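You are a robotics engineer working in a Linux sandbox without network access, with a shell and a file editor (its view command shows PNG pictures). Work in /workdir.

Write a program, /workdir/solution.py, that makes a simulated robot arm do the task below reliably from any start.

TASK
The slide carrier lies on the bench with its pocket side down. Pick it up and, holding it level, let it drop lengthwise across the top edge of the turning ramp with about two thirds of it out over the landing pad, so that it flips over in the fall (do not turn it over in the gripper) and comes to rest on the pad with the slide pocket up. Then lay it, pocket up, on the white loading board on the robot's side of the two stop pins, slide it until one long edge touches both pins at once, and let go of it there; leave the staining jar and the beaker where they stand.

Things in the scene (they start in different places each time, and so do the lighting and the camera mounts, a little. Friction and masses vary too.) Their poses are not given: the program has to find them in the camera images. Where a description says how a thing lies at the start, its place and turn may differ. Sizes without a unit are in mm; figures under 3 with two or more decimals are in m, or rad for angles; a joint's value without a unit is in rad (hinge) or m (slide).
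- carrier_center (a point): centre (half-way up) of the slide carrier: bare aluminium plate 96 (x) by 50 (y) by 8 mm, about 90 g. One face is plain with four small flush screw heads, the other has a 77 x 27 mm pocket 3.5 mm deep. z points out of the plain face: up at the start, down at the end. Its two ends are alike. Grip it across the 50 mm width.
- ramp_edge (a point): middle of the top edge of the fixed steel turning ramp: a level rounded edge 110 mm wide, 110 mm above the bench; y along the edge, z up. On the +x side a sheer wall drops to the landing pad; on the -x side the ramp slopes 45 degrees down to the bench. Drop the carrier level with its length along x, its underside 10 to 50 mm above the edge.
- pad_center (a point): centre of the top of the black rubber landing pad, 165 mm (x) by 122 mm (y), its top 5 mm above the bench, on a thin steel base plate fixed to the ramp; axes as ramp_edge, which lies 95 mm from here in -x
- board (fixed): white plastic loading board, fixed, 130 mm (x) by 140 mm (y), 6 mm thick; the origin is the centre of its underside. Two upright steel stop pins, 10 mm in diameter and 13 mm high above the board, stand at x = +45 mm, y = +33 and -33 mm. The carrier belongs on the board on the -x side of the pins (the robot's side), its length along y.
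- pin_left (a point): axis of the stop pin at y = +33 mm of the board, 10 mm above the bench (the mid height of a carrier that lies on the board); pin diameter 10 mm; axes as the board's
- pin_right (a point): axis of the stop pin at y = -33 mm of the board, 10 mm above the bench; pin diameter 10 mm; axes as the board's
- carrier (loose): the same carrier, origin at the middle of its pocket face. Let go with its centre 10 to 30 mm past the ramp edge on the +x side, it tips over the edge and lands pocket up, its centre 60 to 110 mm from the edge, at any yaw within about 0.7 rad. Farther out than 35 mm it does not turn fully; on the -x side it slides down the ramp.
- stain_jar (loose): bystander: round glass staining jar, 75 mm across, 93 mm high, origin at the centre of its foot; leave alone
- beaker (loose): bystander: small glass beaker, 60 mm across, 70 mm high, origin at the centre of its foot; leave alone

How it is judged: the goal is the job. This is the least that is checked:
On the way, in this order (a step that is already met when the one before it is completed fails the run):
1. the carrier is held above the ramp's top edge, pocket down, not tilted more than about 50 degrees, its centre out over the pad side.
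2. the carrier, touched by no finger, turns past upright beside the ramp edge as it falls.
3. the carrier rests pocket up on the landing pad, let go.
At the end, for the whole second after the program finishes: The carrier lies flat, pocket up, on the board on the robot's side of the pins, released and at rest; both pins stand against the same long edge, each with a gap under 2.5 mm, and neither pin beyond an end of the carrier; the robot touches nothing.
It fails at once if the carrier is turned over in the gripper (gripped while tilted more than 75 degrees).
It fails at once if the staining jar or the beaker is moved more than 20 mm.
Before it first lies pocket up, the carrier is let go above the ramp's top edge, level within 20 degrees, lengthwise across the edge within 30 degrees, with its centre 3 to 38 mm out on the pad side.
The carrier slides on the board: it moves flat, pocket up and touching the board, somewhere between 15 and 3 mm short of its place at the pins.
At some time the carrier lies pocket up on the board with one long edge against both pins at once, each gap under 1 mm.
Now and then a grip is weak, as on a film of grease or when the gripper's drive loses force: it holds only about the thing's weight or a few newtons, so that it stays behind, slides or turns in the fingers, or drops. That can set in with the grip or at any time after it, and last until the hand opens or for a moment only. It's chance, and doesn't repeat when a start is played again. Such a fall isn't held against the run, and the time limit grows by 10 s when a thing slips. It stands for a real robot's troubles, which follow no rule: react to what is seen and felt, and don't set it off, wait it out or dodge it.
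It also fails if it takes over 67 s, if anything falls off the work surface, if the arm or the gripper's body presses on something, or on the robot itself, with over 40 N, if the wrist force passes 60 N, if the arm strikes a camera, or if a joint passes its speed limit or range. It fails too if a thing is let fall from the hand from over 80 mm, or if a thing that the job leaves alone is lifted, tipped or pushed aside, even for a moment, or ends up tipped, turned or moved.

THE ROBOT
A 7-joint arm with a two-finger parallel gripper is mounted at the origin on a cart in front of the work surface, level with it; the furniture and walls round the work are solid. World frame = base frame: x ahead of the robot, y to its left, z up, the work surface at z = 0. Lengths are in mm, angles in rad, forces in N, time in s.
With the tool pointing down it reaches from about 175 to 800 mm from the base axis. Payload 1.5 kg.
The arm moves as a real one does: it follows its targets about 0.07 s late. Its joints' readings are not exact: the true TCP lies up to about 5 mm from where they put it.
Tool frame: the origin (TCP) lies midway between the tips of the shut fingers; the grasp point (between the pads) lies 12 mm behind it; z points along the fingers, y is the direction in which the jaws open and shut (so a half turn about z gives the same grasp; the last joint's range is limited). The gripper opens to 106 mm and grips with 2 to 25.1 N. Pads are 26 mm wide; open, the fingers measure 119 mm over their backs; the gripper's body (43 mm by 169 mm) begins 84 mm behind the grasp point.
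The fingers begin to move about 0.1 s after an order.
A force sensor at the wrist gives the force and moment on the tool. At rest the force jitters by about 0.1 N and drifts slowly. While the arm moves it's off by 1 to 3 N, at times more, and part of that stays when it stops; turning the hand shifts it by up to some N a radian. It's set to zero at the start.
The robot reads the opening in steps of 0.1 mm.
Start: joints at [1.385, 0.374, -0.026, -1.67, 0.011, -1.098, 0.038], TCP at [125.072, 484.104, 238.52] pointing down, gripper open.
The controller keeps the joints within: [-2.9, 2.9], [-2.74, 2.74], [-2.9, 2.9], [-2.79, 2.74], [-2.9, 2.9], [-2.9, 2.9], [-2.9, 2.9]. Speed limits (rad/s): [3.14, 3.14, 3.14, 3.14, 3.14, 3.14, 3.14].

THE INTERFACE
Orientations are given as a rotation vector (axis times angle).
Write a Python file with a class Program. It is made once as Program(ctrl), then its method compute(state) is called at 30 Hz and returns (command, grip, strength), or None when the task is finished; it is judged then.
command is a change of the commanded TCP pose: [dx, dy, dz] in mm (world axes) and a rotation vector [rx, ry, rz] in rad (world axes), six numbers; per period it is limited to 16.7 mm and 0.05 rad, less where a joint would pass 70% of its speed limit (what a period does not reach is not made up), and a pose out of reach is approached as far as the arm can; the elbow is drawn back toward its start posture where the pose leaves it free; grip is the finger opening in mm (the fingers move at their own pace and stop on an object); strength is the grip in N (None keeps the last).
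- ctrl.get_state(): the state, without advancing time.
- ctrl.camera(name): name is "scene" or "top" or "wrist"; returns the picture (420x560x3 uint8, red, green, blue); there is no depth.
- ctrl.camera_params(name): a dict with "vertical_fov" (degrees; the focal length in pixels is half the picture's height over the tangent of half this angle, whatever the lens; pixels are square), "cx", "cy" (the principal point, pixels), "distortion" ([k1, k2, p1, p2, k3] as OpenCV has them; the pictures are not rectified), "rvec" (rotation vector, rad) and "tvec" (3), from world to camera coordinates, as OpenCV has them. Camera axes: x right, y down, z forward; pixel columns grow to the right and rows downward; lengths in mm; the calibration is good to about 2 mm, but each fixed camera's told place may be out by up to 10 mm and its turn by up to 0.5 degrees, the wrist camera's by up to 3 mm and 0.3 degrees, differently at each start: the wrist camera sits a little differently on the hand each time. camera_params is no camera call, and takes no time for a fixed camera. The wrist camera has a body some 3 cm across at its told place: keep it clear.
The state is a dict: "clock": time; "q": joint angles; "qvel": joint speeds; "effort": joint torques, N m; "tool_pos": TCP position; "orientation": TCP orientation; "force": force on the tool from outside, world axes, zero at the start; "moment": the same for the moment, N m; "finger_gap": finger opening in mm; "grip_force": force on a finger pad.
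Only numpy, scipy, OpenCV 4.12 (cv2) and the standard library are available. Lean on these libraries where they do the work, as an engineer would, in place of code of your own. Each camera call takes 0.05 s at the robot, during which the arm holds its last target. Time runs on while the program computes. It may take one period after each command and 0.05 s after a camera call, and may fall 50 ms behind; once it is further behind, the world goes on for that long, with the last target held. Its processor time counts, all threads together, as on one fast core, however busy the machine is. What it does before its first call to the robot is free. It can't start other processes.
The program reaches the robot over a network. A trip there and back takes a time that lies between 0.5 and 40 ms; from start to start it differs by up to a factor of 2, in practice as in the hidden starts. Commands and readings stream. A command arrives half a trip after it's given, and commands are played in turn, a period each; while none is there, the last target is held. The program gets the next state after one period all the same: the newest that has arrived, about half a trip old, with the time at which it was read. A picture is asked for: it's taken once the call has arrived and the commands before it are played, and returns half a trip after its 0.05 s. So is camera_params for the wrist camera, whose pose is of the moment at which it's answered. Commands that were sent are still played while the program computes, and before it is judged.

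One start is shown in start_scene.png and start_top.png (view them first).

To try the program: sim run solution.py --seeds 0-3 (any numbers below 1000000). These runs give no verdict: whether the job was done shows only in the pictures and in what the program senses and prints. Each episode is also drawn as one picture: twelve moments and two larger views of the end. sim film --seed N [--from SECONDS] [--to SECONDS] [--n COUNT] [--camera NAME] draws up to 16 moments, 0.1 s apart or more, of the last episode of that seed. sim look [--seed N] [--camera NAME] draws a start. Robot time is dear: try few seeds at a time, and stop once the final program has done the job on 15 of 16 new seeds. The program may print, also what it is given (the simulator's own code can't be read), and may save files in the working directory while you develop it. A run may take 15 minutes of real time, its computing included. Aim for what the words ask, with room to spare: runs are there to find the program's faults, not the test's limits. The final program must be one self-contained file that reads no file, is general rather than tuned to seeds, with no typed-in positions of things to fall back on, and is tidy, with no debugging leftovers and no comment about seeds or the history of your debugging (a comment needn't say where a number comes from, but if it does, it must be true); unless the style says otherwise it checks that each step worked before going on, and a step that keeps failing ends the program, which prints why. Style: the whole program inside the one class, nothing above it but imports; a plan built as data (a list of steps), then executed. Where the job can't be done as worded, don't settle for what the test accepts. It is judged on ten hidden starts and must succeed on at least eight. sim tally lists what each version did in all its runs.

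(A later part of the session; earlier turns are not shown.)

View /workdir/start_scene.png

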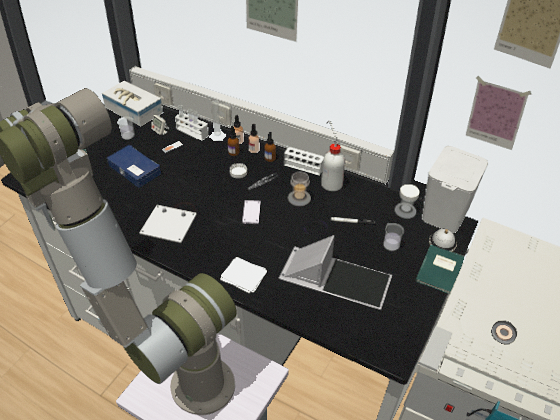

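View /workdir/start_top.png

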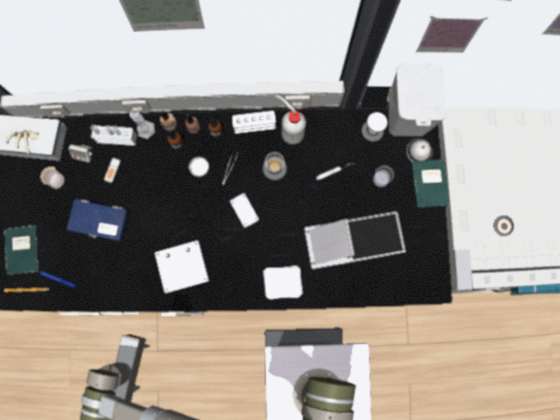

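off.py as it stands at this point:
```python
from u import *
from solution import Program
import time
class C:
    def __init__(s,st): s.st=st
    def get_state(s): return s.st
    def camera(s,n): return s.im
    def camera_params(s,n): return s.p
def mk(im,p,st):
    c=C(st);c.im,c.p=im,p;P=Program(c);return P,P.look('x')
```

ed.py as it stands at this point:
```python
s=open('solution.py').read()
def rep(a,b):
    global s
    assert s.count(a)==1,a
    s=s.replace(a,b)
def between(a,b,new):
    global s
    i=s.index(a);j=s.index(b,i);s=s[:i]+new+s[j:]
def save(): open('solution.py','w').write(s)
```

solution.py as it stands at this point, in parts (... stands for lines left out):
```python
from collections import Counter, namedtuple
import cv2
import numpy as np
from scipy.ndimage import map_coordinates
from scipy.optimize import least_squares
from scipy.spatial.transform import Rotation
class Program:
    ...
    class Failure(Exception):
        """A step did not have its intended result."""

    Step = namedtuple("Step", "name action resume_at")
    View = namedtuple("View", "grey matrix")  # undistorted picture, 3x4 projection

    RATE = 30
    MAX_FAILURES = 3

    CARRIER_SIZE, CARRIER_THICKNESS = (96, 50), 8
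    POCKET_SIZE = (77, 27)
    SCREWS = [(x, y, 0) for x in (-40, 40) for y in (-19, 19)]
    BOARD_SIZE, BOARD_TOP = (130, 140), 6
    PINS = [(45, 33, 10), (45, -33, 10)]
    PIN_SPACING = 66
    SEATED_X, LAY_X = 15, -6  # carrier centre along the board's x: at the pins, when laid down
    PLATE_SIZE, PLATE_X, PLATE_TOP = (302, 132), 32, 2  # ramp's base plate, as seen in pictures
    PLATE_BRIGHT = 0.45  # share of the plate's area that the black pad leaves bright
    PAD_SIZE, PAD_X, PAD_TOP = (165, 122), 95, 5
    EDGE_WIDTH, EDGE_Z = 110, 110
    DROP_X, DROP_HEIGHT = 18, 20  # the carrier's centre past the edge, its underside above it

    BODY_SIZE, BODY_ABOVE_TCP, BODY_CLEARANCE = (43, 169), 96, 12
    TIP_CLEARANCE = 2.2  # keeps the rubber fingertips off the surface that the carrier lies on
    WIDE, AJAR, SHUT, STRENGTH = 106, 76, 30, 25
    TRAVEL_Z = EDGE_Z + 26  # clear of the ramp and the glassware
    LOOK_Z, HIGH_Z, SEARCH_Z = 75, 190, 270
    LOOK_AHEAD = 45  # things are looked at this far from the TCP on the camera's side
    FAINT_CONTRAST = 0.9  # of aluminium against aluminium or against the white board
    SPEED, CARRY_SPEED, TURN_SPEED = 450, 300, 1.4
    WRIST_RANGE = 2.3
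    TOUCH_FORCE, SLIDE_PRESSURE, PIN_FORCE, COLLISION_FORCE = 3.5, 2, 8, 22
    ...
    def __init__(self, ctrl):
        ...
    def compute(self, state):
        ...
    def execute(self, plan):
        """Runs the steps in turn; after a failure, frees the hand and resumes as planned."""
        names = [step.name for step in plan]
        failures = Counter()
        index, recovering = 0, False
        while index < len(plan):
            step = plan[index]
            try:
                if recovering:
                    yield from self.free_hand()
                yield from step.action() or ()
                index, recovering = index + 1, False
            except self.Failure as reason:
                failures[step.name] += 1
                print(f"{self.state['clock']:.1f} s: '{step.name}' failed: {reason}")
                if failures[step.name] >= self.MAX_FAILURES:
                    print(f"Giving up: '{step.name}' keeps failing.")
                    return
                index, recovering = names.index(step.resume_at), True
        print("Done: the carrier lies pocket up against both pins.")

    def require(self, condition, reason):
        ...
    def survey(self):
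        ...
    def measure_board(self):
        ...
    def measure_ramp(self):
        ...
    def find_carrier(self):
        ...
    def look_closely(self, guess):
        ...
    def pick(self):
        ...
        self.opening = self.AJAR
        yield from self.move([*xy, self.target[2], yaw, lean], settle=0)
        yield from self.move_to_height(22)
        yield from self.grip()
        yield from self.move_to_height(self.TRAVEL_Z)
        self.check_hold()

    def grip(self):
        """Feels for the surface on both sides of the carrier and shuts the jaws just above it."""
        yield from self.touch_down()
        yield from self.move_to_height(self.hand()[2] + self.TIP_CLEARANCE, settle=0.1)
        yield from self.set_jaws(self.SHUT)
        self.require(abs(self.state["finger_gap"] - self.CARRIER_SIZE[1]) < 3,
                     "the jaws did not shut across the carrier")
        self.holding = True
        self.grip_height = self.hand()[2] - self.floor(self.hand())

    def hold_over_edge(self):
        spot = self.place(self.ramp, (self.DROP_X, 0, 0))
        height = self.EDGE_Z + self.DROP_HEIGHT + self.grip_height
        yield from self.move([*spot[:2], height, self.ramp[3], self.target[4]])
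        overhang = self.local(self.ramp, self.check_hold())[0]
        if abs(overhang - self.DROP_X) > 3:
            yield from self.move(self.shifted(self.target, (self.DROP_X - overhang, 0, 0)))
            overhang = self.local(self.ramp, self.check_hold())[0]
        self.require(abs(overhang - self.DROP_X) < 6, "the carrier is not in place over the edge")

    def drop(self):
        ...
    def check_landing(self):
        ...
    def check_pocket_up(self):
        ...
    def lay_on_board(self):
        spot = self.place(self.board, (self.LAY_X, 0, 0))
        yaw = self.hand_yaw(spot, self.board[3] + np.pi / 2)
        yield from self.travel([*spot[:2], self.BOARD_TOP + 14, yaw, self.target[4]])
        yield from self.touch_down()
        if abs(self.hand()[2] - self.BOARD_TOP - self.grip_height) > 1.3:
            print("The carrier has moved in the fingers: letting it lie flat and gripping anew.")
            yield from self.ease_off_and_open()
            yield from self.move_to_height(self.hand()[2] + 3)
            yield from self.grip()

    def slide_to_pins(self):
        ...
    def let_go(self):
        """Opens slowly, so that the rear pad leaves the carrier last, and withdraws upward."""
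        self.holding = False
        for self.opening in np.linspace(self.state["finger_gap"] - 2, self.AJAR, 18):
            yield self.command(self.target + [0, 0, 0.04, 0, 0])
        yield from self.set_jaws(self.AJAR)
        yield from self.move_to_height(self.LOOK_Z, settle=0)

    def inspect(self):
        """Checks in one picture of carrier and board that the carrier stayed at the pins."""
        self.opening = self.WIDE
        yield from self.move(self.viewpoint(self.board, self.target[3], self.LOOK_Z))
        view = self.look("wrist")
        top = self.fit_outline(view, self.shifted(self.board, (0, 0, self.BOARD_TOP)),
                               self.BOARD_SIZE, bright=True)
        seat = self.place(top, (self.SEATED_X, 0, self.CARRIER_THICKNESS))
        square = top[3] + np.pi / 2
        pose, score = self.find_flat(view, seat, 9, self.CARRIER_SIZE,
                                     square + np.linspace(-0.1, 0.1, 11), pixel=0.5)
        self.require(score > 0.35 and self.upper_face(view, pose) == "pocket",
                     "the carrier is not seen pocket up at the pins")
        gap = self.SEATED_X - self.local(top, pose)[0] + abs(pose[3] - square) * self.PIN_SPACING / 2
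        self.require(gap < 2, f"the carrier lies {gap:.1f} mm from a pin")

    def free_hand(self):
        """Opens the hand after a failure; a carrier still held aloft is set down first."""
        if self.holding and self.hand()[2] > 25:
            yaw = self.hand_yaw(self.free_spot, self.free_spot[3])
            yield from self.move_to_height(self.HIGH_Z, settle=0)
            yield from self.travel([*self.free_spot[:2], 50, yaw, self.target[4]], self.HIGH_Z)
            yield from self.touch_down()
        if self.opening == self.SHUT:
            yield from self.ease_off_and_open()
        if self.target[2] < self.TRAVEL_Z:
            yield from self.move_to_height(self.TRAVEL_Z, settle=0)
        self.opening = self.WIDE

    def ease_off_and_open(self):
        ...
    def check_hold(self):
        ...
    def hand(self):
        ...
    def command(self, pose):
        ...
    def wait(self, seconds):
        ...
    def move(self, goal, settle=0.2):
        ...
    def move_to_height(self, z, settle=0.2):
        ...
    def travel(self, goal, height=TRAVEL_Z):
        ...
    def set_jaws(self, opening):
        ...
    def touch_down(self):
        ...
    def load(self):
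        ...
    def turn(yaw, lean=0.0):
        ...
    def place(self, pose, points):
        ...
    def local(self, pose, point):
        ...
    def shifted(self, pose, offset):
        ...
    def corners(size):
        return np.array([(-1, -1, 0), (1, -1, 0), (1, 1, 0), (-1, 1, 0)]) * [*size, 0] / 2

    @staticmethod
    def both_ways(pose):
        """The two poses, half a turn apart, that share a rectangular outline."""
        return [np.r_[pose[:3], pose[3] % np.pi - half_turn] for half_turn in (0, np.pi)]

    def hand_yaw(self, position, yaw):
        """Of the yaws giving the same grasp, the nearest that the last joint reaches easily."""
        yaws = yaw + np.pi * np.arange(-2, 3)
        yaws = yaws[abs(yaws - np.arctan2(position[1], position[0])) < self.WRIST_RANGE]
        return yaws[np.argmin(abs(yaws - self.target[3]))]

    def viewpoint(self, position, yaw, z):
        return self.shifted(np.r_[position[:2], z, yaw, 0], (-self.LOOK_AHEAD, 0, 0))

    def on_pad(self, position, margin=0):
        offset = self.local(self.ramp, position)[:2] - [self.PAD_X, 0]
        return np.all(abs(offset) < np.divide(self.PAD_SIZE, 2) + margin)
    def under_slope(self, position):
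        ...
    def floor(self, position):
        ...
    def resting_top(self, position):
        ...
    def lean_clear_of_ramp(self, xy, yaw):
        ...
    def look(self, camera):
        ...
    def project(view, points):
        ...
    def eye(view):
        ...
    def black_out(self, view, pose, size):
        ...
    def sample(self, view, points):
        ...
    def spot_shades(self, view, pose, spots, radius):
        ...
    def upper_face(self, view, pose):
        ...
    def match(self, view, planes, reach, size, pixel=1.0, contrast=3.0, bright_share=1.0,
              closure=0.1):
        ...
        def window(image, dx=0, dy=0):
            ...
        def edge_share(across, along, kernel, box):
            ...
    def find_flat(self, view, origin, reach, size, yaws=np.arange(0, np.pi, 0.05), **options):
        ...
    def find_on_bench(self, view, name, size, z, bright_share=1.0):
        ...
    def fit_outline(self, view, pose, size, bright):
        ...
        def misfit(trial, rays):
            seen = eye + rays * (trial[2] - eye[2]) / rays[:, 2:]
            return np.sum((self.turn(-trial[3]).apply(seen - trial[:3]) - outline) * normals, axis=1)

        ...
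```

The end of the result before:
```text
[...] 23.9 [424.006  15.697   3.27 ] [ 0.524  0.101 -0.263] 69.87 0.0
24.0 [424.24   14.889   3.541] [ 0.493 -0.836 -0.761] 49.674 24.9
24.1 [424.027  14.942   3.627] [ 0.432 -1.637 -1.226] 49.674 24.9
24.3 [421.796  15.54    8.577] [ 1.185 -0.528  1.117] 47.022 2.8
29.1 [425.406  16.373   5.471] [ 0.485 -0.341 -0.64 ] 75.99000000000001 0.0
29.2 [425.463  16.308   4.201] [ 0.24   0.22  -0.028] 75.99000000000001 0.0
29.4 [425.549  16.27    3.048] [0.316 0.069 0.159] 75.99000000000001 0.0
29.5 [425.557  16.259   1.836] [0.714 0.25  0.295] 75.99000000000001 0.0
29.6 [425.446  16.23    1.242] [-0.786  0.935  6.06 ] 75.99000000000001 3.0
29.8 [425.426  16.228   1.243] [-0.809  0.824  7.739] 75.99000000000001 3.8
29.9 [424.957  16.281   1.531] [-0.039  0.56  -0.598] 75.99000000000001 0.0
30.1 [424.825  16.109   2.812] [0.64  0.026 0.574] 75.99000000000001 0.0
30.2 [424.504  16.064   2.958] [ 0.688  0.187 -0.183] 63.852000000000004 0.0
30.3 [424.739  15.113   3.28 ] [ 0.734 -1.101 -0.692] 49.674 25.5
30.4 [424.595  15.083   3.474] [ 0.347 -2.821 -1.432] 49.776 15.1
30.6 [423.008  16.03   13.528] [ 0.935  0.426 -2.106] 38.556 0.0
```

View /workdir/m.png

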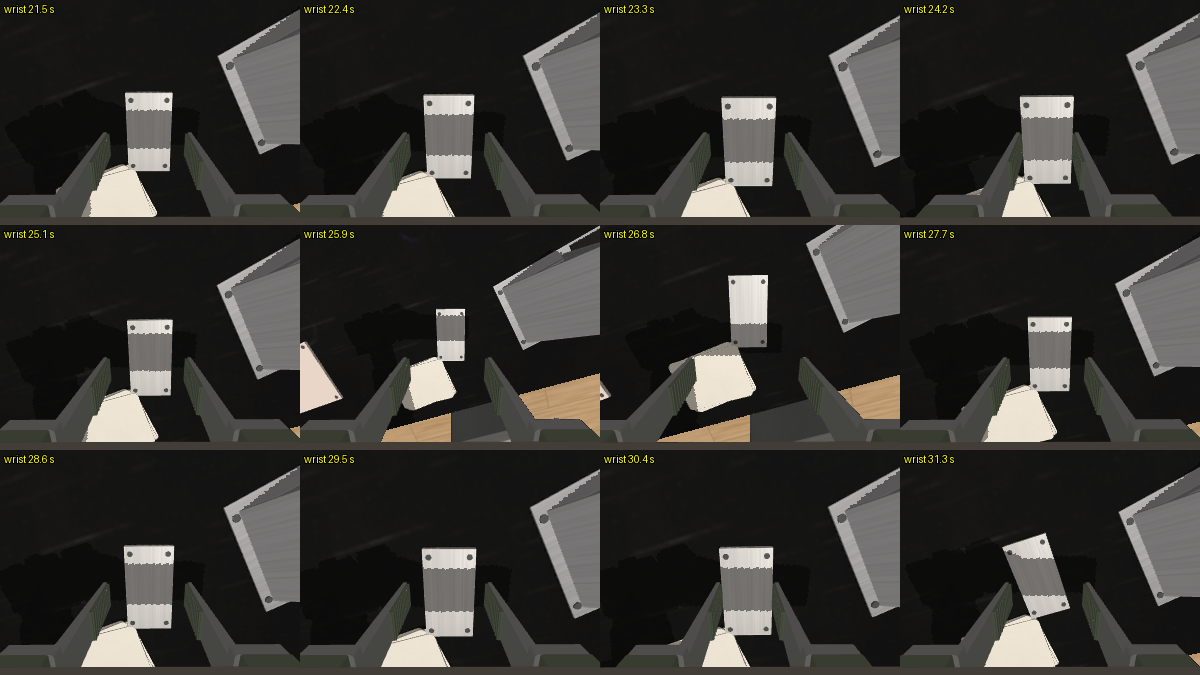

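```bash
cd /workdir; python3 -c "
from off import *
pics,log,B,M=pickle.load(open('d/r_218622138.pkl','rb'))
for l in log:
  if 24.05<l[1]['clock']<24.35 or 30.3<l[1]['clock']<30.65: print(round(l[1]['clock'],2),l[1]['tool_pos'],l[2][2].round(1),l[1]['force'],l[1]['moment'],l[1]['finger_gap'],round(l[1]['grip_force'],1))"; sim tally | tail -30
```

```text
24.07 [424.056  14.975   3.498] 3.4 [ 0.509 -1.782 -0.878] [-0.347 -0.042  0.063] 49.674 24.9
24.11 [424.08   14.99    3.594] 4.2 [ 0.613 -1.547 -1.196] [-0.351 -0.023  0.069] 49.674 24.9
24.14 [424.027  14.942   3.627] 6.4 [ 0.432 -1.637 -1.226] [-0.331 -0.038  0.056] 49.674 24.9
24.18 [423.812  14.776   3.666] 10.0 [ 1.045 -2.18  -1.343] [-0.463 -0.026  0.057] 49.776 14.0
24.21 [423.161  14.86    4.059] 14.9 [-0.094 -1.199 -0.985] [-0.295  0.037  0.068] 49.878 5.8
24.24 [422.332  15.109   5.52 ] 21.1 [-0.425 -1.543 -1.64 ] [-0.262  0.08   0.052] 49.878 4.6
24.27 [421.796  15.54    8.577] 28.4 [ 1.185 -0.528  1.117] [-0.118  0.056  0.014] 47.022 2.8
24.31 [422.162  16.08   13.376] 28.4 [ 1.792 -0.019 -0.684] [0.014 0.007 0.006] 38.454 0.0
24.34 [422.875  16.535  19.532] 28.4 [ 0.719 -0.637  0.501] [ 0.016  0.012 -0.007] 34.17 0.0
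30.32 [424.739  15.113   3.28 ] 3.4 [ 0.734 -1.101 -0.692] [-0.188 -0.005  0.012] 49.674 25.5
30.35 [424.81   15.371   3.286] 3.4 [ 0.655 -2.002 -1.171] [-0.422 -0.013  0.098] 49.674 25.5
30.38 [424.81   15.35    3.361] 4.2 [ 0.584 -1.941 -1.244] [-0.395  0.001  0.076] 49.674 25.5
30.42 [424.769  15.287   3.382] 6.4 [ 0.239 -1.515 -1.268] [-0.355 -0.003  0.064] 49.674 25.4
30.45 [424.595  15.083   3.474] 10.0 [ 0.347 -2.821 -1.432] [-0.557  0.014  0.073] 49.776 15.1
30.48 [424.101  15.134   4.02 ] 15.0 [ 0.17  -1.83  -1.113] [-0.374  0.068  0.082] 49.878 10.2
30.52 [423.477  15.354   5.596] 21.1 [ 0.212 -1.688 -2.114] [-0.357  0.077  0.076] 49.776 9.3
30.55 [422.854  15.561   8.724] 28.4 [ 0.151 -2.418  0.046] [-1.042  0.222  0.087] 47.226 6.9
30.58 [423.008  16.03   13.528] 28.4 [ 0.935  0.426 -2.106] [0.008 0.059 0.056] 38.556 0.0
30.62 [423.973  16.698  19.643] 28.4 [ 1.877  0.066 -2.272] [-0.041 -0.002  0.016] 34.17 0.0
versions 1-4: 16 runs
version 5, dbg.py: 5 runs, on seeds 1,3-6; peak wrist force 10 N, highest fall 35 mm, largest shift of a thing to be left alone 0 mm
version 6, inj_B.py: 1 runs, on seeds 10; peak wrist force 8 N, highest fall 36 mm, largest shift of a thing to be left alone 0 mm
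version 7, inj_C.py: 1 runs, on seeds 11; peak wrist force 10 N, highest fall 47 mm, largest shift of a thing to be left alone 0 mm
version 8, inj_D.py: 1 runs, on seeds 12; peak wrist force 9 N, highest fall 60 mm, largest shift of a thing to be left alone 0 mm
version 9, inj_E.py: 1 runs, on seeds 13; peak wrist force 10 N, highest fall 44 mm, largest shift of a thing to be left alone 0 mm
version 10, inj_F.py: 1 runs, on seeds 14; peak wrist force 9 N, highest fall 24 mm, largest shift of a thing to be left alone 0 mm
version 11, e.py: 1 runs, on seeds 12; peak wrist force 9 N, highest fall 47 mm, largest shift of a thing to be left alone 0 mm
version 12, e.py: 1 runs, on seeds 12; peak wrist force 9 N, highest fall 46 mm, largest shift of a thing to be left alone 0 mm
version 13, inj_B.py: 1 runs, on seeds 10; peak wrist force 8 N, highest fall 30 mm, largest shift of a thing to be left alone 0 mm
version 14, inj_E.py: 1 runs, on seeds 13; peak wrist force 10 N, highest fall 49 mm, largest shift of a thing to be left alone 0 mm
version 15, inj_T.py: 1 runs, on seeds 15; peak wrist force 9 N, highest fall 34 mm, largest shift of a thing to be left alone 0 mm
version 16, inj_S.py: 1 runs, on seeds 16; peak wrist force 9 N, highest fall 32 mm, largest shift of a thing to be left alone 0 mm
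The program as it stands hasn't run.
```

```bash
cd /workdir; cat > t5.py <<'E'
from off import *
import sys
for f in sorted(glob.glob('d/r_*'))[int(sys.argv[1]):]:
  pics,log,B,M=pickle.load(open(f,'rb'));o=[];on=False
  for l in log:
    g=l[1]['grip_force'];gap=l[1]['finger_gap']
    if not on and g>24 and abs(gap-50)<1: on=True;G=[]
    if on and abs(gap-49.7)>.6: on=False;o.append('%.0f(%d)'%(min(G[:-1]),len(G)))
    if on:G.append(g)
  print(f,*o)
E
python3 t5.py 0
```

```text
d/r_216867622.pkl 25(82) 25(261)
d/r_216873223.pkl 25(94) 25(272)
d/r_216881567.pkl 25(106) 25(206) 25(113)
d/r_216902544.pkl 25(113) 25(206) 25(177)
d/r_217142044.pkl 25(110) 25(256)
d/r_217186021.pkl 25(103) 25(253)
d/r_217186514.pkl 25(102) 25(279)
d/r_217187951.pkl 25(95) 25(250)
d/r_217191087.pkl 10(97) 25(272)
d/r_217307153.pkl 25(65) 25(149) 25(269)
d/r_217371334.pkl 25(85) 25(60) 25(196)
d/r_217444162.pkl 25(106) 25(155) 25(167)
d/r_217527622.pkl 25(95) 25(50) 25(55) 25(242)
d/r_217584517.pkl 25(101) 25(255)
d/r_218622138.pkl 25(65) 6(8) 10(8) 25(87) 25(265)
d/r_218692979.pkl 25(95) 25(53) 25(53) 25(247)
Traceback (most recent call last):
  File "/workdir/t5.py", line 8, in <module>
    if on and abs(gap-49.7)>.6: on=False;o.append('%.0f(%d)'%(min(G[:-1]),len(G)))
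                                                              ~~~^^^^^^^^
ValueError: min() iterable argument is empty
```

```bash
cd /workdir; python3 - <<'E'
from ed import *
import ed
i=ed.s.index('    def grip(self)');j=ed.s.index('    def hold_over_edge');g=ed.s[i:j];ed.s=ed.s[:i]+ed.s[j:]
g=g.replace('''        yield from self.touch_down()
''','''        yield from self.touch_down()
        if self.hand()[2] > self.floor(self.hand()) + 6:  # a fingertip may stand on a neighbour
            yield from self.move_to_height(self.hand()[2] + self.TIP_CLEARANCE, settle=0.1)
            yield from self.set_jaws(self.NARROW)
            yield from self.touch_down()
''')
rep('    def free_hand','    # ---------------------------------------------------------------- gripping\n\n'+g+'    def free_hand')
rep('    WIDE, AJAR, SHUT, STRENGTH = 106, 76, 30, 25','    WIDE, AJAR, NARROW, SHUT = 106, 76, 55, 30\n    STRENGTH = 25')
rep('MAX_FAILURES = 3','MAX_FAILURES = 4')
rep('''        gap = self.SEATED_X - self.local(top, pose)[0] + abs(pose[3] - square) * self.PIN_SPACING / 2
        self.require(gap < 2, f"the carrier lies {gap:.1f} mm from a pin")
''','''        x, y, _ = self.local(top, pose)
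        gap = self.SEATED_X - x + abs(pose[3] - square) * self.PIN_SPACING / 2
        self.require(gap < 2, f"the carrier lies {gap:.1f} mm from a pin")
        print(f"Carrier pocket up at the pins: gap {gap:.1f} mm, {abs(y):.1f} mm off their middle.")
''')
rep('''        print("Done: the carrier lies pocket up against both pins.")
''','')
rep('''        for self.opening in np.linspace(self.state["finger_gap"] - 2, self.AJAR, 18):
''','''        for opening in np.linspace(self.state["finger_gap"] - 2, self.AJAR, 18):
            self.opening = opening
''')
rep('''            return np.sum((self.turn(-trial[3]).apply(seen - trial[:3]) - outline) * normals, axis=1)''','''            seen = self.turn(-trial[3]).apply(seen - trial[:3])
            return np.sum((seen - outline) * normals, axis=1)''')
save()
E
awk 'length>100' solution.py; sed -n 1,395p solution.py; sim run solution.py --seeds 100-103
```

```text
from collections import Counter, namedtuple

import cv2
import numpy as np
from scipy.ndimage import map_coordinates
from scipy.optimize import least_squares
from scipy.spatial.transform import Rotation


class Program:
    """Flips the slide carrier over the turning ramp and slides it against the stop pins.

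    The top camera finds the things roughly and the wrist camera exactly; heights and the
    contact with the pins are felt. Steps are generators that yield one command per period.
    A thing's pose is [x, y, z, yaw]. The hand's is [x, y, z, yaw, lean]: at that yaw the
    jaws shut across a carrier of the same yaw, and lean is a tilt about the jaws' axis.
    Units are mm, rad, N and s.
    """

    class Failure(Exception):
        """A step did not have its intended result."""

    Step = namedtuple("Step", "name action resume_at")
    View = namedtuple("View", "grey matrix")  # undistorted picture, 3x4 projection

    RATE = 30
    MAX_FAILURES = 4

    CARRIER_SIZE, CARRIER_THICKNESS = (96, 50), 8
    POCKET_SIZE = (77, 27)
    SCREWS = [(x, y, 0) for x in (-40, 40) for y in (-19, 19)]
    BOARD_SIZE, BOARD_TOP = (130, 140), 6
    PINS = [(45, 33, 10), (45, -33, 10)]
    PIN_SPACING = 66
    SEATED_X, LAY_X = 15, -6  # carrier centre along the board's x: at the pins, when laid down
    PLATE_SIZE, PLATE_X, PLATE_TOP = (302, 132), 32, 2  # ramp's base plate, as seen in pictures
    PLATE_BRIGHT = 0.45  # share of the plate's area that the black pad leaves bright
    PAD_SIZE, PAD_X, PAD_TOP = (165, 122), 95, 5
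    EDGE_WIDTH, EDGE_Z = 110, 110
    DROP_X, DROP_HEIGHT = 18, 20  # the carrier's centre past the edge, its underside above it

    BODY_SIZE, BODY_ABOVE_TCP, BODY_CLEARANCE = (43, 169), 96, 12
    TIP_CLEARANCE = 2.2  # keeps the rubber fingertips off the surface that the carrier lies on
    WIDE, AJAR, NARROW, SHUT = 106, 76, 55, 30
    STRENGTH = 25
    TRAVEL_Z = EDGE_Z + 26  # clear of the ramp and the glassware
    LOOK_Z, HIGH_Z, SEARCH_Z = 75, 190, 270
    LOOK_AHEAD = 45  # things are looked at this far from the TCP on the camera's side
    FAINT_CONTRAST = 0.9  # of aluminium against aluminium or against the white board
    SPEED, CARRY_SPEED, TURN_SPEED = 450, 300, 1.4
    WRIST_RANGE = 2.3
    TOUCH_FORCE, SLIDE_PRESSURE, PIN_FORCE, COLLISION_FORCE = 3.5, 2, 8, 22

    # ---------------------------------------------------------------- plan and execution

    def __init__(self, ctrl):
        self.ctrl = ctrl
        self.state = ctrl.get_state()
        self.target = self.hand()
        self.home = self.target.copy()
        self.opening = self.WIDE
        self.holding = False
        self.board = self.ramp = self.carrier = self.free_spot = None
        self.face = self.grip_height = self.no_load = None
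        plan = [
            self.Step("survey", self.survey, "survey"),
            self.Step("measure board", self.measure_board, "survey"),
            self.Step("measure ramp", self.measure_ramp, "survey"),
            self.Step("find carrier", self.find_carrier, "find carrier"),
            self.Step("pick carrier", self.pick, "find carrier"),
            self.Step("hold over edge", self.hold_over_edge, "find carrier"),
            self.Step("drop", self.drop, "find carrier"),
            self.Step("find landing", self.find_carrier, "find landing"),
            self.Step("check landing", self.check_landing, "find carrier"),
            self.Step("find turned carrier", self.find_carrier, "find turned carrier"),
            self.Step("check pocket", self.check_pocket_up, "find carrier"),
            self.Step("pick turned carrier", self.pick, "find turned carrier"),
            self.Step("lay on board", self.lay_on_board, "find turned carrier"),
            self.Step("slide to pins", self.slide_to_pins, "find turned carrier"),
            self.Step("let go", self.let_go, "find turned carrier"),
            self.Step("inspect", self.inspect, "find turned carrier"),
        ]
        self.commands = self.execute(plan)

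    def compute(self, state):
        self.state = state
        return next(self.commands, None)

    def execute(self, plan):
        """Runs the steps in turn; after a failure, frees the hand and resumes as planned."""
        names = [step.name for step in plan]
        failures = Counter()
        index, recovering = 0, False
        while index < len(plan):
            step = plan[index]
            try:
                if recovering:
                    yield from self.free_hand()
                yield from step.action() or ()
                index, recovering = index + 1, False
            except self.Failure as reason:
                failures[step.name] += 1
                print(f"{self.state['clock']:.1f} s: '{step.name}' failed: {reason}")
                if failures[step.name] >= self.MAX_FAILURES:
                    print(f"Giving up: '{step.name}' keeps failing.")
                    return
                index, recovering = names.index(step.resume_at), True

    def require(self, condition, reason):
        if not condition:
            raise self.Failure(reason)

    # ---------------------------------------------------------------- steps

    def survey(self):
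        """Finds the board, the ramp and the carrier roughly in the top picture."""
        yield from self.travel(self.home)
        view = self.look("top")
        plate = self.find_on_bench(view, "ramp", self.PLATE_SIZE, self.PLATE_TOP, self.PLATE_BRIGHT)
        pad = [(self.PAD_X - self.PLATE_X, 0, 0)]
        plate = min(self.both_ways(plate), key=lambda p: self.sample(view, self.place(p, pad))[0])
        self.ramp = self.shifted(plate, (-self.PLATE_X, 0, -self.PLATE_TOP))
        self.black_out(view, plate, self.PLATE_SIZE)  # the ramp's slope is much like the board
        self.board = self.find_on_bench(view, "board", self.BOARD_SIZE, self.BOARD_TOP)
        self.carrier = self.find_on_bench(view, "carrier", self.CARRIER_SIZE,
                                          self.CARRIER_THICKNESS)
        self.free_spot = self.carrier.copy()

    def measure_board(self):
        yaw = self.hand_yaw(self.board, self.board[3] + np.pi / 2)
        yield from self.travel(self.viewpoint(self.board, yaw, self.TRAVEL_Z))
        view = self.look("wrist")
        top, _ = self.find_flat(view, [*self.board[:2], self.BOARD_TOP], 50, self.BOARD_SIZE)
        top = self.fit_outline(view, top, self.BOARD_SIZE, bright=True)
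        choices = self.both_ways(self.shifted(top, (0, 0, -self.BOARD_TOP)))
        shades = [self.spot_shades(view, pose, self.PINS, 12).mean() for pose in choices]
        self.require(min(shades) < 0.8, "no stop pins are seen on the board")
        self.board = choices[np.argmin(shades)]

    def measure_ramp(self):
        spot = self.place(self.ramp, (self.PLATE_X, 0, 0))
        yield from self.travel([*spot[:2], self.HIGH_Z, self.ramp[3], 0])
        view = self.look("wrist")
        pad = self.shifted(self.ramp, (self.PAD_X, 0, self.PAD_TOP))
        pad, _ = self.find_flat(view, pad[:3], 50, self.PAD_SIZE,
                                pad[3] + np.linspace(-0.1, 0.1, 21), pixel=1.5, bright_share=0)
        pad = self.fit_outline(view, pad, self.PAD_SIZE, bright=False)
        self.ramp = self.shifted(pad, (-self.PAD_X, 0, -self.PAD_TOP))

    def find_carrier(self):
        """Looks where the carrier should be, round that place, on the board, then everywhere."""
        if (yield from self.look_closely(self.carrier)):
            return
        above = np.r_[self.carrier[:2], self.SEARCH_Z, self.target[3], 0]
        yield from self.travel(self.shifted(above, (self.LOOK_AHEAD, 0, 0)))
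        guess, score = self.find_flat(self.look("wrist"), self.resting_top(self.carrier), 290,
                                      self.CARRIER_SIZE, pixel=1.8, closure=0.5)
        if score > 0.45 and (yield from self.look_closely(guess)):
            return
        if (yield from self.look_closely(self.board)):
            return
        yield from self.travel(self.home)
        guess = self.find_on_bench(self.look("top"), "carrier", self.CARRIER_SIZE,
                                   self.CARRIER_THICKNESS)
        self.require((yield from self.look_closely(guess)), "the carrier is not seen from close by")

    def look_closely(self, guess):
        """Tells whether the carrier is seen near a guessed pose; if so, notes its pose and face."""
        yaw = self.ramp[3] if self.on_pad(guess, margin=40) else self.hand_yaw(guess, guess[3])
        near_ramp = np.linalg.norm(guess[:2] - self.ramp[:2]) < 200
        height = self.TRAVEL_Z if near_ramp else self.LOOK_Z
        yield from self.travel(self.viewpoint(guess, yaw, height))
        view = self.look("wrist")
        searches = [(self.CARRIER_SIZE, {})]
        if np.linalg.norm(guess[:2] - self.board[:2]) < 130:
            faint = dict(contrast=self.FAINT_CONTRAST, closure=0.5)
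            searches += [(self.CARRIER_SIZE, faint), (self.POCKET_SIZE, faint)]
        for size, options in searches:
            pose, score = self.find_flat(view, self.resting_top(guess), 70, size, **options)
            face = self.upper_face(view, pose)
            if score > 0.55 and face and not self.under_slope(pose):
                self.carrier, self.face = pose, face
                return True
        return False

    def pick(self):
        xy, yaw = self.carrier[:2], self.hand_yaw(self.carrier, self.carrier[3])
        lean = self.lean_clear_of_ramp(xy, yaw)
        self.opening = self.AJAR
        yield from self.move([*xy, self.target[2], yaw, lean], settle=0)
        yield from self.move_to_height(22)
        yield from self.grip()
        yield from self.move_to_height(self.TRAVEL_Z)
        self.check_hold()

    def hold_over_edge(self):
        spot = self.place(self.ramp, (self.DROP_X, 0, 0))
        height = self.EDGE_Z + self.DROP_HEIGHT + self.grip_height
        yield from self.move([*spot[:2], height, self.ramp[3], self.target[4]])
        overhang = self.local(self.ramp, self.check_hold())[0]
        if abs(overhang - self.DROP_X) > 3:
            yield from self.move(self.shifted(self.target, (self.DROP_X - overhang, 0, 0)))
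            overhang = self.local(self.ramp, self.check_hold())[0]
        self.require(abs(overhang - self.DROP_X) < 6, "the carrier is not in place over the edge")

    def drop(self):
        yield from self.set_jaws(self.WIDE)
        yield from self.wait(0.5)
        self.carrier = self.shifted(self.ramp, (self.PAD_X, 0, 0))

    def check_landing(self):
        self.require(self.on_pad(self.carrier, margin=-15), "the carrier is not well on the pad")
        self.check_pocket_up()

    def check_pocket_up(self):
        self.require(self.face == "pocket", "the carrier lies pocket down")

    def lay_on_board(self):
        spot = self.place(self.board, (self.LAY_X, 0, 0))
        yaw = self.hand_yaw(spot, self.board[3] + np.pi / 2)
        yield from self.travel([*spot[:2], self.BOARD_TOP + 14, yaw, self.target[4]])
        yield from self.touch_down()
        if abs(self.hand()[2] - self.BOARD_TOP - self.grip_height) > 1.3:
            print("The carrier has moved in the fingers: letting it lie flat and gripping anew.")
            yield from self.ease_off_and_open()
            yield from self.move_to_height(self.hand()[2] + 3)
            yield from self.grip()

    def slide_to_pins(self):
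        """Slides the carrier, lightly pressed down, and turns it until both pins bear on it."""
        ahead = self.turn(self.board[3]).apply([1, 0, 0])
        balanced = 0
        for _ in range(6 * self.RATE):
            force, moment = self.load()
            push = -force @ ahead
            x, y, _ = self.local(self.board, self.hand())
            self.require(x < self.SEATED_X + 10, "the pins were not felt")
            self.require(self.state["finger_gap"] < self.CARRIER_SIZE[1] + 3, "the grip gave way")
            change = np.zeros(5)
            change[:3] = ahead * np.clip(0.12 * (self.PIN_FORCE - push), -0.4, 0.4)
            change[2] = np.clip(0.03 * (force[2] - self.SLIDE_PRESSURE), -0.1, 0.15)
            if push > max(0.8 * self.PIN_FORCE, force[2]) and x > self.SEATED_X - 8:
                # One pin alone would push half the pin spacing off the middle.
                twist = moment @ self.turn(*self.target[3:]).apply([0, 0, 1])
                off_middle = y + 1000 * twist / push
                change[3] = np.clip(4e-5 * off_middle, -0.002, 0.002)
                balanced = balanced + 1 if abs(off_middle) < self.PIN_SPACING / 6 else 0
                if balanced >= 6:
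                    return
            yield self.command(self.target + change)
        raise self.Failure("the carrier does not bear on both pins")

    def let_go(self):
        """Opens slowly, so that the rear pad leaves the carrier last, and withdraws upward."""
        self.holding = False
        for opening in np.linspace(self.state["finger_gap"] - 2, self.AJAR, 18):
            self.opening = opening
            yield self.command(self.target + [0, 0, 0.04, 0, 0])
        yield from self.set_jaws(self.AJAR)
        yield from self.move_to_height(self.LOOK_Z, settle=0)

    def inspect(self):
        """Checks in one picture of carrier and board that the carrier stayed at the pins."""
        self.opening = self.WIDE
        yield from self.move(self.viewpoint(self.board, self.target[3], self.LOOK_Z))
        view = self.look("wrist")
        top = self.fit_outline(view, self.shifted(self.board, (0, 0, self.BOARD_TOP)),
                               self.BOARD_SIZE, bright=True)
        seat = self.place(top, (self.SEATED_X, 0, self.CARRIER_THICKNESS))
        square = top[3] + np.pi / 2
        pose, score = self.find_flat(view, seat, 9, self.CARRIER_SIZE,
                                     square + np.linspace(-0.1, 0.1, 11), pixel=0.5)
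        self.require(score > 0.35 and self.upper_face(view, pose) == "pocket",
                     "the carrier is not seen pocket up at the pins")
        x, y, _ = self.local(top, pose)
        gap = self.SEATED_X - x + abs(pose[3] - square) * self.PIN_SPACING / 2
        self.require(gap < 2, f"the carrier lies {gap:.1f} mm from a pin")
        print(f"Carrier pocket up at the pins: gap {gap:.1f} mm, {abs(y):.1f} mm off their middle.")

    # ---------------------------------------------------------------- gripping

    def grip(self):
        """Feels for the surface on both sides of the carrier and shuts the jaws just above it."""
        yield from self.touch_down()
        if self.hand()[2] > self.floor(self.hand()) + 6:  # a fingertip may stand on a neighbour
            yield from self.move_to_height(self.hand()[2] + self.TIP_CLEARANCE, settle=0.1)
            yield from self.set_jaws(self.NARROW)
            yield from self.touch_down()
        yield from self.move_to_height(self.hand()[2] + self.TIP_CLEARANCE, settle=0.1)
        yield from self.set_jaws(self.SHUT)
        self.require(abs(self.state["finger_gap"] - self.CARRIER_SIZE[1]) < 3,
                     "the jaws did not shut across the carrier")
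        self.holding = True
        self.grip_height = self.hand()[2] - self.floor(self.hand())

    def free_hand(self):
        """Opens the hand after a failure; a carrier still held aloft is set down first."""
        if self.holding and self.hand()[2] > 25:
            yaw = self.hand_yaw(self.free_spot, self.free_spot[3])
            yield from self.move_to_height(self.HIGH_Z, settle=0)
            yield from self.travel([*self.free_spot[:2], 50, yaw, self.target[4]], self.HIGH_Z)
            yield from self.touch_down()
        if self.opening == self.SHUT:
            yield from self.ease_off_and_open()
        if self.target[2] < self.TRAVEL_Z:
            yield from self.move_to_height(self.TRAVEL_Z, settle=0)
        self.opening = self.WIDE

    def ease_off_and_open(self):
        """Takes the load off the fingers first: opening on a surface, a fingertip would wedge."""
        self.holding = False
        yield from self.wait(0.15)
        yield from self.move([*(self.hand()[:3] + [0, 0, 1.5]), *self.target[3:]], settle=0.1)
        yield from self.set_jaws(self.AJAR)

    def check_hold(self):
        """Checks that the carrier is level and central in the jaws; returns its centre."""
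        hand = self.hand()
        planes = [(hand[:3] + [0, 0, z], self.turn(hand[3], tilt))
                  for z in range(1, 14, 2) for tilt in (-0.07, 0, 0.07)]
        scores, centres = self.match(self.look("wrist"), planes, 7, self.CARRIER_SIZE, contrast=8.0)
        self.require(scores.max() > 0.65, "the carrier has turned or slid in the fingers")
        return centres[np.argmax(scores)]

    # ---------------------------------------------------------------- motion and touch

    def hand(self):
        """The measured pose of the hand."""
        along = Rotation.from_rotvec(self.state["orientation"]).apply([1, 0, 0])
        return np.r_[self.state["tool_pos"], np.arctan2(along[1], along[0]), -np.arcsin(along[2])]

    def command(self, pose):
        """One period's command toward a hand pose; notices a carrier that has left the jaws."""
        if self.holding:
            self.carrier = self.hand()[:4]
            self.holding = self.state["finger_gap"] > self.CARRIER_SIZE[1] - 5
            self.require(self.holding, "the carrier slipped out of the fingers")
        turn = self.turn(*pose[3:]) * self.turn(*self.target[3:]).inv()
        change = np.r_[pose[:3] - self.target[:3], turn.as_rotvec()]
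        self.target = pose
        return change, self.opening, self.STRENGTH

    def wait(self, seconds):
        for _ in range(round(seconds * self.RATE)):
            yield self.command(self.target)

    def move(self, goal, settle=0.2):
        """Moves smoothly along a straight line; backs off if the hand runs into something."""
        start, way = self.target, np.asarray(goal, float) - self.target
        speed = self.CARRY_SPEED if self.holding else self.SPEED
        length, angle = np.linalg.norm(way[:3]), np.linalg.norm(way[3:])
        seconds = np.pi / 2 * max(length / speed, angle / self.TURN_SPEED, np.sqrt(length / 900))
        phases = np.linspace(0, np.pi, int(seconds * self.RATE) + 2)
        path = start + np.outer((1 - np.cos(phases)) / 2, way)
        limit = max(self.COLLISION_FORCE, np.linalg.norm(self.state["force"]) + 5)
        for index in range(1, len(path)):
            yield self.command(path[index])
            if np.linalg.norm(self.state["force"]) > limit:
                for pose in path[index - 1::-1][:10]:
                    yield self.command(pose)
                raise self.Failure("the hand ran into something")
        yield from self.wait(settle)

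    def move_to_height(self, z, settle=0.2):
        yield from self.move([*self.target[:2], z, *self.target[3:]], settle)

    def travel(self, goal, height=TRAVEL_Z):
        """Goes up, across above the ramp and the glassware, and down to the goal."""
        if self.target[2] < height:
            yield from self.move_to_height(height, settle=0)
        if goal[2] < height:
            yield from self.move([*goal[:2], height, *goal[3:]], settle=0)
        yield from self.move(goal)

    def set_jaws(self, opening):
        """Moves the fingers until they stop, giving way upward if they bear on something."""
        self.opening, self.holding = opening, False
        gaps = []
        while len(gaps) < 10 or (np.ptp(gaps[-4:]) > 0.25 and len(gaps) < 2 * self.RATE):
            rise = 0.5 if self.state["force"][2] > 1.5 * self.TOUCH_FORCE else 0
            yield self.command(self.target + [0, 0, rise, 0, 0])
            gaps.append(self.state["finger_gap"])
        self.require(self.state["finger_gap"] > opening - 5, "the jaws did not open")

    def touch_down(self):
        """Takes the wrist's load as zero, then sinks slowly until something bears the hand."""
        readings = []
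        for _ in range(4):
            readings.append([self.state["force"], self.state["moment"]])
            yield self.command(self.target)
        self.no_load = np.mean(readings, axis=0)
        felt = 0
        while felt < 2:
            self.require(self.target[2] > -10, "no surface was felt")
            felt = felt + 1 if self.load()[0][2] > self.TOUCH_FORCE else 0
seed 100: ran (32.18 s, 1.55 s of it while the program computed)
  peaks (forces smoothed over 0.04 s; joint_speed as a share of its limit): {'wrist_N': 8.79, 'joint_speed': 0.42}
  printed:
    Carrier pocket up at the pins: gap 0.4 mm, 5.0 mm off their middle.
seed 101: ran (35.89 s, 1.69 s of it while the program computed)
  peaks (forces smoothed over 0.04 s; joint_speed as a share of its limit): {'wrist_N': 9.06, 'joint_speed': 0.44}
  printed:
    The carrier has moved in the fingers: letting it lie flat and gripping anew.
    Carrier pocket up at the pins: gap 0.4 mm, 5.0 mm off their middle.
seed 102: ran (33.98 s, 1.76 s of it while the program computed)
  peaks (forces smoothed over 0.04 s; joint_speed as a share of its limit): {'wrist_N': 8.64, 'joint_speed': 0.4}
  printed:
    Carrier pocket up at the pins: gap 0.1 mm, 0.5 mm off their middle.
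seed 103: ran (34.53 s, 1.4 s of it while the program computed)
  peaks (forces smoothed over 0.04 s; joint_speed as a share of its limit): {'wrist_N': 8.9, 'joint_speed': 0.41}
  printed:
    Carrier pocket up at the pins: gap 0.4 mm, 4.5 mm off their middle.
seed 100 drawn, picture: /workdir/pics/film_36_100.png
seed 101 drawn, picture: /workdir/pics/film_36_101.png
seed 102 drawn, picture: /workdir/pics/film_36_102.png
seed 103 drawn, picture: /workdir/pics/film_36_103.png
4 run
```

```bash
cd /workdir; python3 - <<'E'
from ed import *
rep('''        yaw = self.hand_yaw(self.board, self.board[3] + np.pi / 2)
        yield from self.travel(self.viewpoint(self.board, yaw, self.TRAVEL_Z))
''','''        """Looks with the hand turned as for laying down, so that the camera's offset cancels."""
        yield from self.travel(self.viewpoint(self.board, self.laying_yaw(), self.TRAVEL_Z))
''')
rep('''        yaw = self.hand_yaw(spot, self.board[3] + np.pi / 2)
        yield from self.travel([*spot[:2], self.BOARD_TOP + 14, yaw, self.target[4]])
''','''        yield from self.travel([*spot[:2], self.BOARD_TOP + 14, self.laying_yaw(), self.target[4]])
''')
between('    def hand_yaw','    def viewpoint','''    def hand_yaw(self, pose, preferred):
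        """Of the hand's yaws for a carrier's pose, the nearest one that the last joint reaches."""
        yaws = pose[3] + np.pi * np.arange(-2, 3)
        yaws = yaws[abs(yaws - np.arctan2(pose[1], pose[0])) < self.WRIST_RANGE]
        return yaws[np.argmin(abs(yaws - preferred))]

    def laying_yaw(self):
        return self.hand_yaw(self.board + [0, 0, 0, np.pi / 2], self.ramp[3])

''')
rep('self.hand_yaw(guess, guess[3])','self.hand_yaw(guess, self.target[3])')
rep('self.hand_yaw(self.carrier, self.carrier[3])','self.hand_yaw(self.carrier, self.target[3])')
rep('self.hand_yaw(self.free_spot, self.free_spot[3])','self.hand_yaw(self.free_spot, self.target[3])')
rep('''        yaw = self.ramp[3] if self.on_pad(guess, margin=40) else''','''        behind_wall = self.on_pad(guess, margin=40)
        yaw = self.ramp[3] if behind_wall else''')
rep('The carrier has moved in the fingers: letting it lie flat and gripping anew.','The carrier met the board at an unexpected height: gripping it anew.')
save()
E
sim run solution.py --seeds 200-207 | grep -v -e printed
```

```text
seed 200: ran (33.59 s, 1.78 s of it while the program computed)
  peaks (forces smoothed over 0.04 s; joint_speed as a share of its limit): {'wrist_N': 8.77, 'joint_speed': 0.31}
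    Carrier pocket up at the pins: gap 0.2 mm, 0.3 mm off their middle.
seed 201: ran (34.08 s, 1.58 s of it while the program computed)
  peaks (forces smoothed over 0.04 s; joint_speed as a share of its limit): {'wrist_N': 8.53, 'joint_speed': 0.31}
    Carrier pocket up at the pins: gap 0.0 mm, 0.5 mm off their middle.
seed 202: ran (32.84 s, 1.65 s of it while the program computed)
  peaks (forces smoothed over 0.04 s; joint_speed as a share of its limit): {'wrist_N': 8.89, 'joint_speed': 0.28}
    Carrier pocket up at the pins: gap -0.0 mm, 0.5 mm off their middle.
seed 203: ran (33.25 s, 1.79 s of it while the program computed)
  peaks (forces smoothed over 0.04 s; joint_speed as a share of its limit): {'wrist_N': 9.52, 'joint_speed': 0.37}
    Carrier pocket up at the pins: gap 0.5 mm, 2.0 mm off their middle.
seed 204: ran (35.06 s, 1.55 s of it while the program computed)
  peaks (forces smoothed over 0.04 s; joint_speed as a share of its limit): {'wrist_N': 8.87, 'joint_speed': 0.31}
    Carrier pocket up at the pins: gap 0.6 mm, 0.0 mm off their middle.
seed 205: ran (34.03 s, 1.57 s of it while the program computed)
  peaks (forces smoothed over 0.04 s; joint_speed as a share of its limit): {'wrist_N': 8.93, 'joint_speed': 0.35}
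    Carrier pocket up at the pins: gap 0.1 mm, 1.0 mm off their middle.
seed 206: ran (31.73 s, 1.73 s of it while the program computed)
  peaks (forces smoothed over 0.04 s; joint_speed as a share of its limit): {'wrist_N': 8.64, 'joint_speed': 0.3}
    Carrier pocket up at the pins: gap 0.0 mm, 0.5 mm off their middle.
seed 207: ran (36.13 s, 1.5 s of it while the program computed)
  peaks (forces smoothed over 0.04 s; joint_speed as a share of its limit): {'wrist_N': 9.04, 'joint_speed': 0.27}
    The carrier met the board at an unexpected height: gripping it anew.
    Carrier pocket up at the pins: gap 0.3 mm, 1.0 mm off their middle.
seed 200 drawn, picture: /workdir/pics/film_44_200.png
seed 201 drawn, picture: /workdir/pics/film_44_201.png
seed 202 drawn, picture: /workdir/pics/film_44_202.png
seed 203 drawn, picture: /workdir/pics/film_44_203.png
seed 204 drawn, picture: /workdir/pics/film_44_204.png
seed 205 drawn, picture: /workdir/pics/film_44_205.png
seed 206 drawn, picture: /workdir/pics/film_44_206.png
seed 207 drawn, picture: /workdir/pics/film_44_207.png
8 run
```

```bash
cd /workdir; sim run solution.py --seeds 208-215 | grep -v -e printed -e drawn; sim tally | tail -3; python3 -c "
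import cv2,glob,numpy as np
o=[]
for s in range(200,216):
    i=cv2.imread(glob.glob(f'pics/film_*_{s}.png')[0]);c=cv2.resize(i[715:995,160:440],None,fx=1.5,fy=1.5);cv2.putText(c,str(s),(5,25),0,.8,(0,255,255),2);o.append(c)
cv2.imwrite('m.png',np.vstack([np.hstack(o[i:i+4]) for i in range(0,16,4)]))"
```

View /workdir/m.png

```text
seed 208: ran (32.11 s, 1.26 s of it while the program computed)
  peaks (forces smoothed over 0.04 s; joint_speed as a share of its limit): {'wrist_N': 8.71, 'joint_speed': 0.29}
    Carrier pocket up at the pins: gap 0.0 mm, 1.0 mm off their middle.
seed 209: ran (33.91 s, 1.59 s of it while the program computed)
  peaks (forces smoothed over 0.04 s; joint_speed as a share of its limit): {'wrist_N': 8.95, 'joint_speed': 0.31}
    Carrier pocket up at the pins: gap 0.0 mm, 1.0 mm off their middle.
seed 210: ran (33.88 s, 1.54 s of it while the program computed)
  peaks (forces smoothed over 0.04 s; joint_speed as a share of its limit): {'wrist_N': 9.64, 'joint_speed': 0.31}
    Carrier pocket up at the pins: gap 0.0 mm, 1.1 mm off their middle.
seed 211: ran (33.13 s, 1.39 s of it while the program computed)
  peaks (forces smoothed over 0.04 s; joint_speed as a share of its limit): {'wrist_N': 8.46, 'joint_speed': 0.38}
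    Carrier pocket up at the pins: gap 0.1 mm, 3.0 mm off their middle.
seed 212: ran (34.76 s, 2.16 s of it while the program computed)
  peaks (forces smoothed over 0.04 s; joint_speed as a share of its limit): {'wrist_N': 8.79, 'joint_speed': 0.32}
    Carrier pocket up at the pins: gap 0.4 mm, 0.2 mm off their middle.
seed 213: ran (32.59 s, 1.27 s of it while the program computed)
  peaks (forces smoothed over 0.04 s; joint_speed as a share of its limit): {'wrist_N': 8.9, 'joint_speed': 0.31}
    Carrier pocket up at the pins: gap 0.0 mm, 1.5 mm off their middle.
seed 214: ran (35.53 s, 1.7 s of it while the program computed)
  peaks (forces smoothed over 0.04 s; joint_speed as a share of its limit): {'wrist_N': 9.02, 'joint_speed': 0.35}
    Carrier pocket up at the pins: gap 0.5 mm, 2.0 mm off their middle.
seed 215: ran (33.48 s, 1.69 s of it while the program computed)
  peaks (forces smoothed over 0.04 s; joint_speed as a share of its limit): {'wrist_N': 8.72, 'joint_speed': 0.36}
    Carrier pocket up at the pins: gap -0.0 mm, 1.0 mm off their middle.
8 run
version 16, inj_S.py: 1 runs, on seeds 16; peak wrist force 9 N, highest fall 32 mm, largest shift of a thing to be left alone 0 mm
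version 17, solution.py: 4 runs, on seeds 100-103; peak wrist force 9 N, highest fall 45 mm, largest shift of a thing to be left alone 0 mm
version 18, solution.py as it stands: 16 runs, on seeds 200-215; peak wrist force 10 N, highest fall 48 mm, largest shift of a thing to be left alone 0 mm
```

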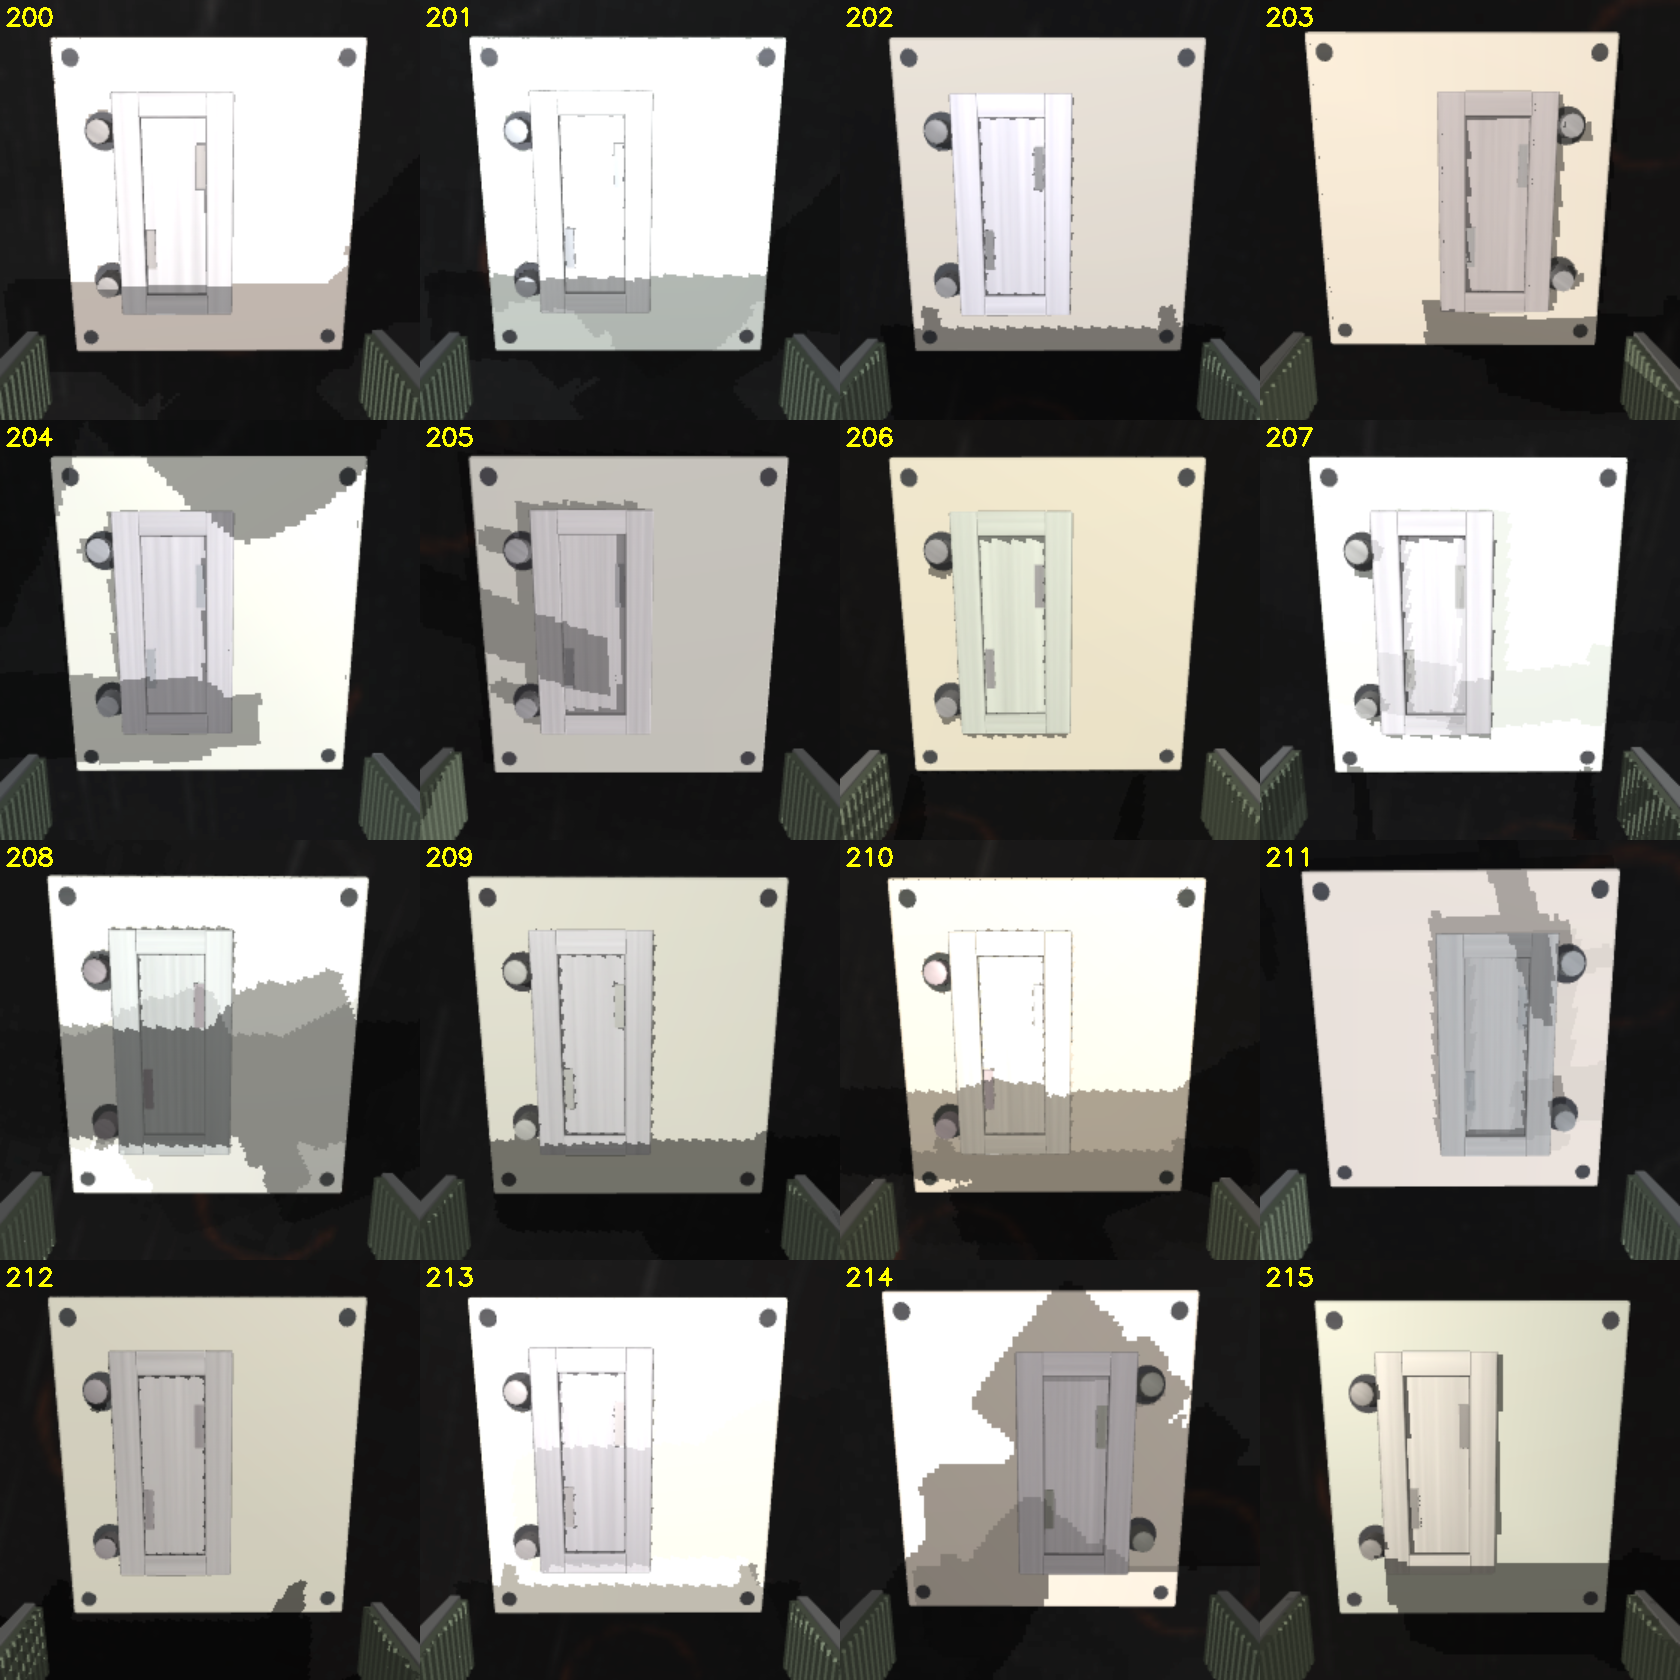

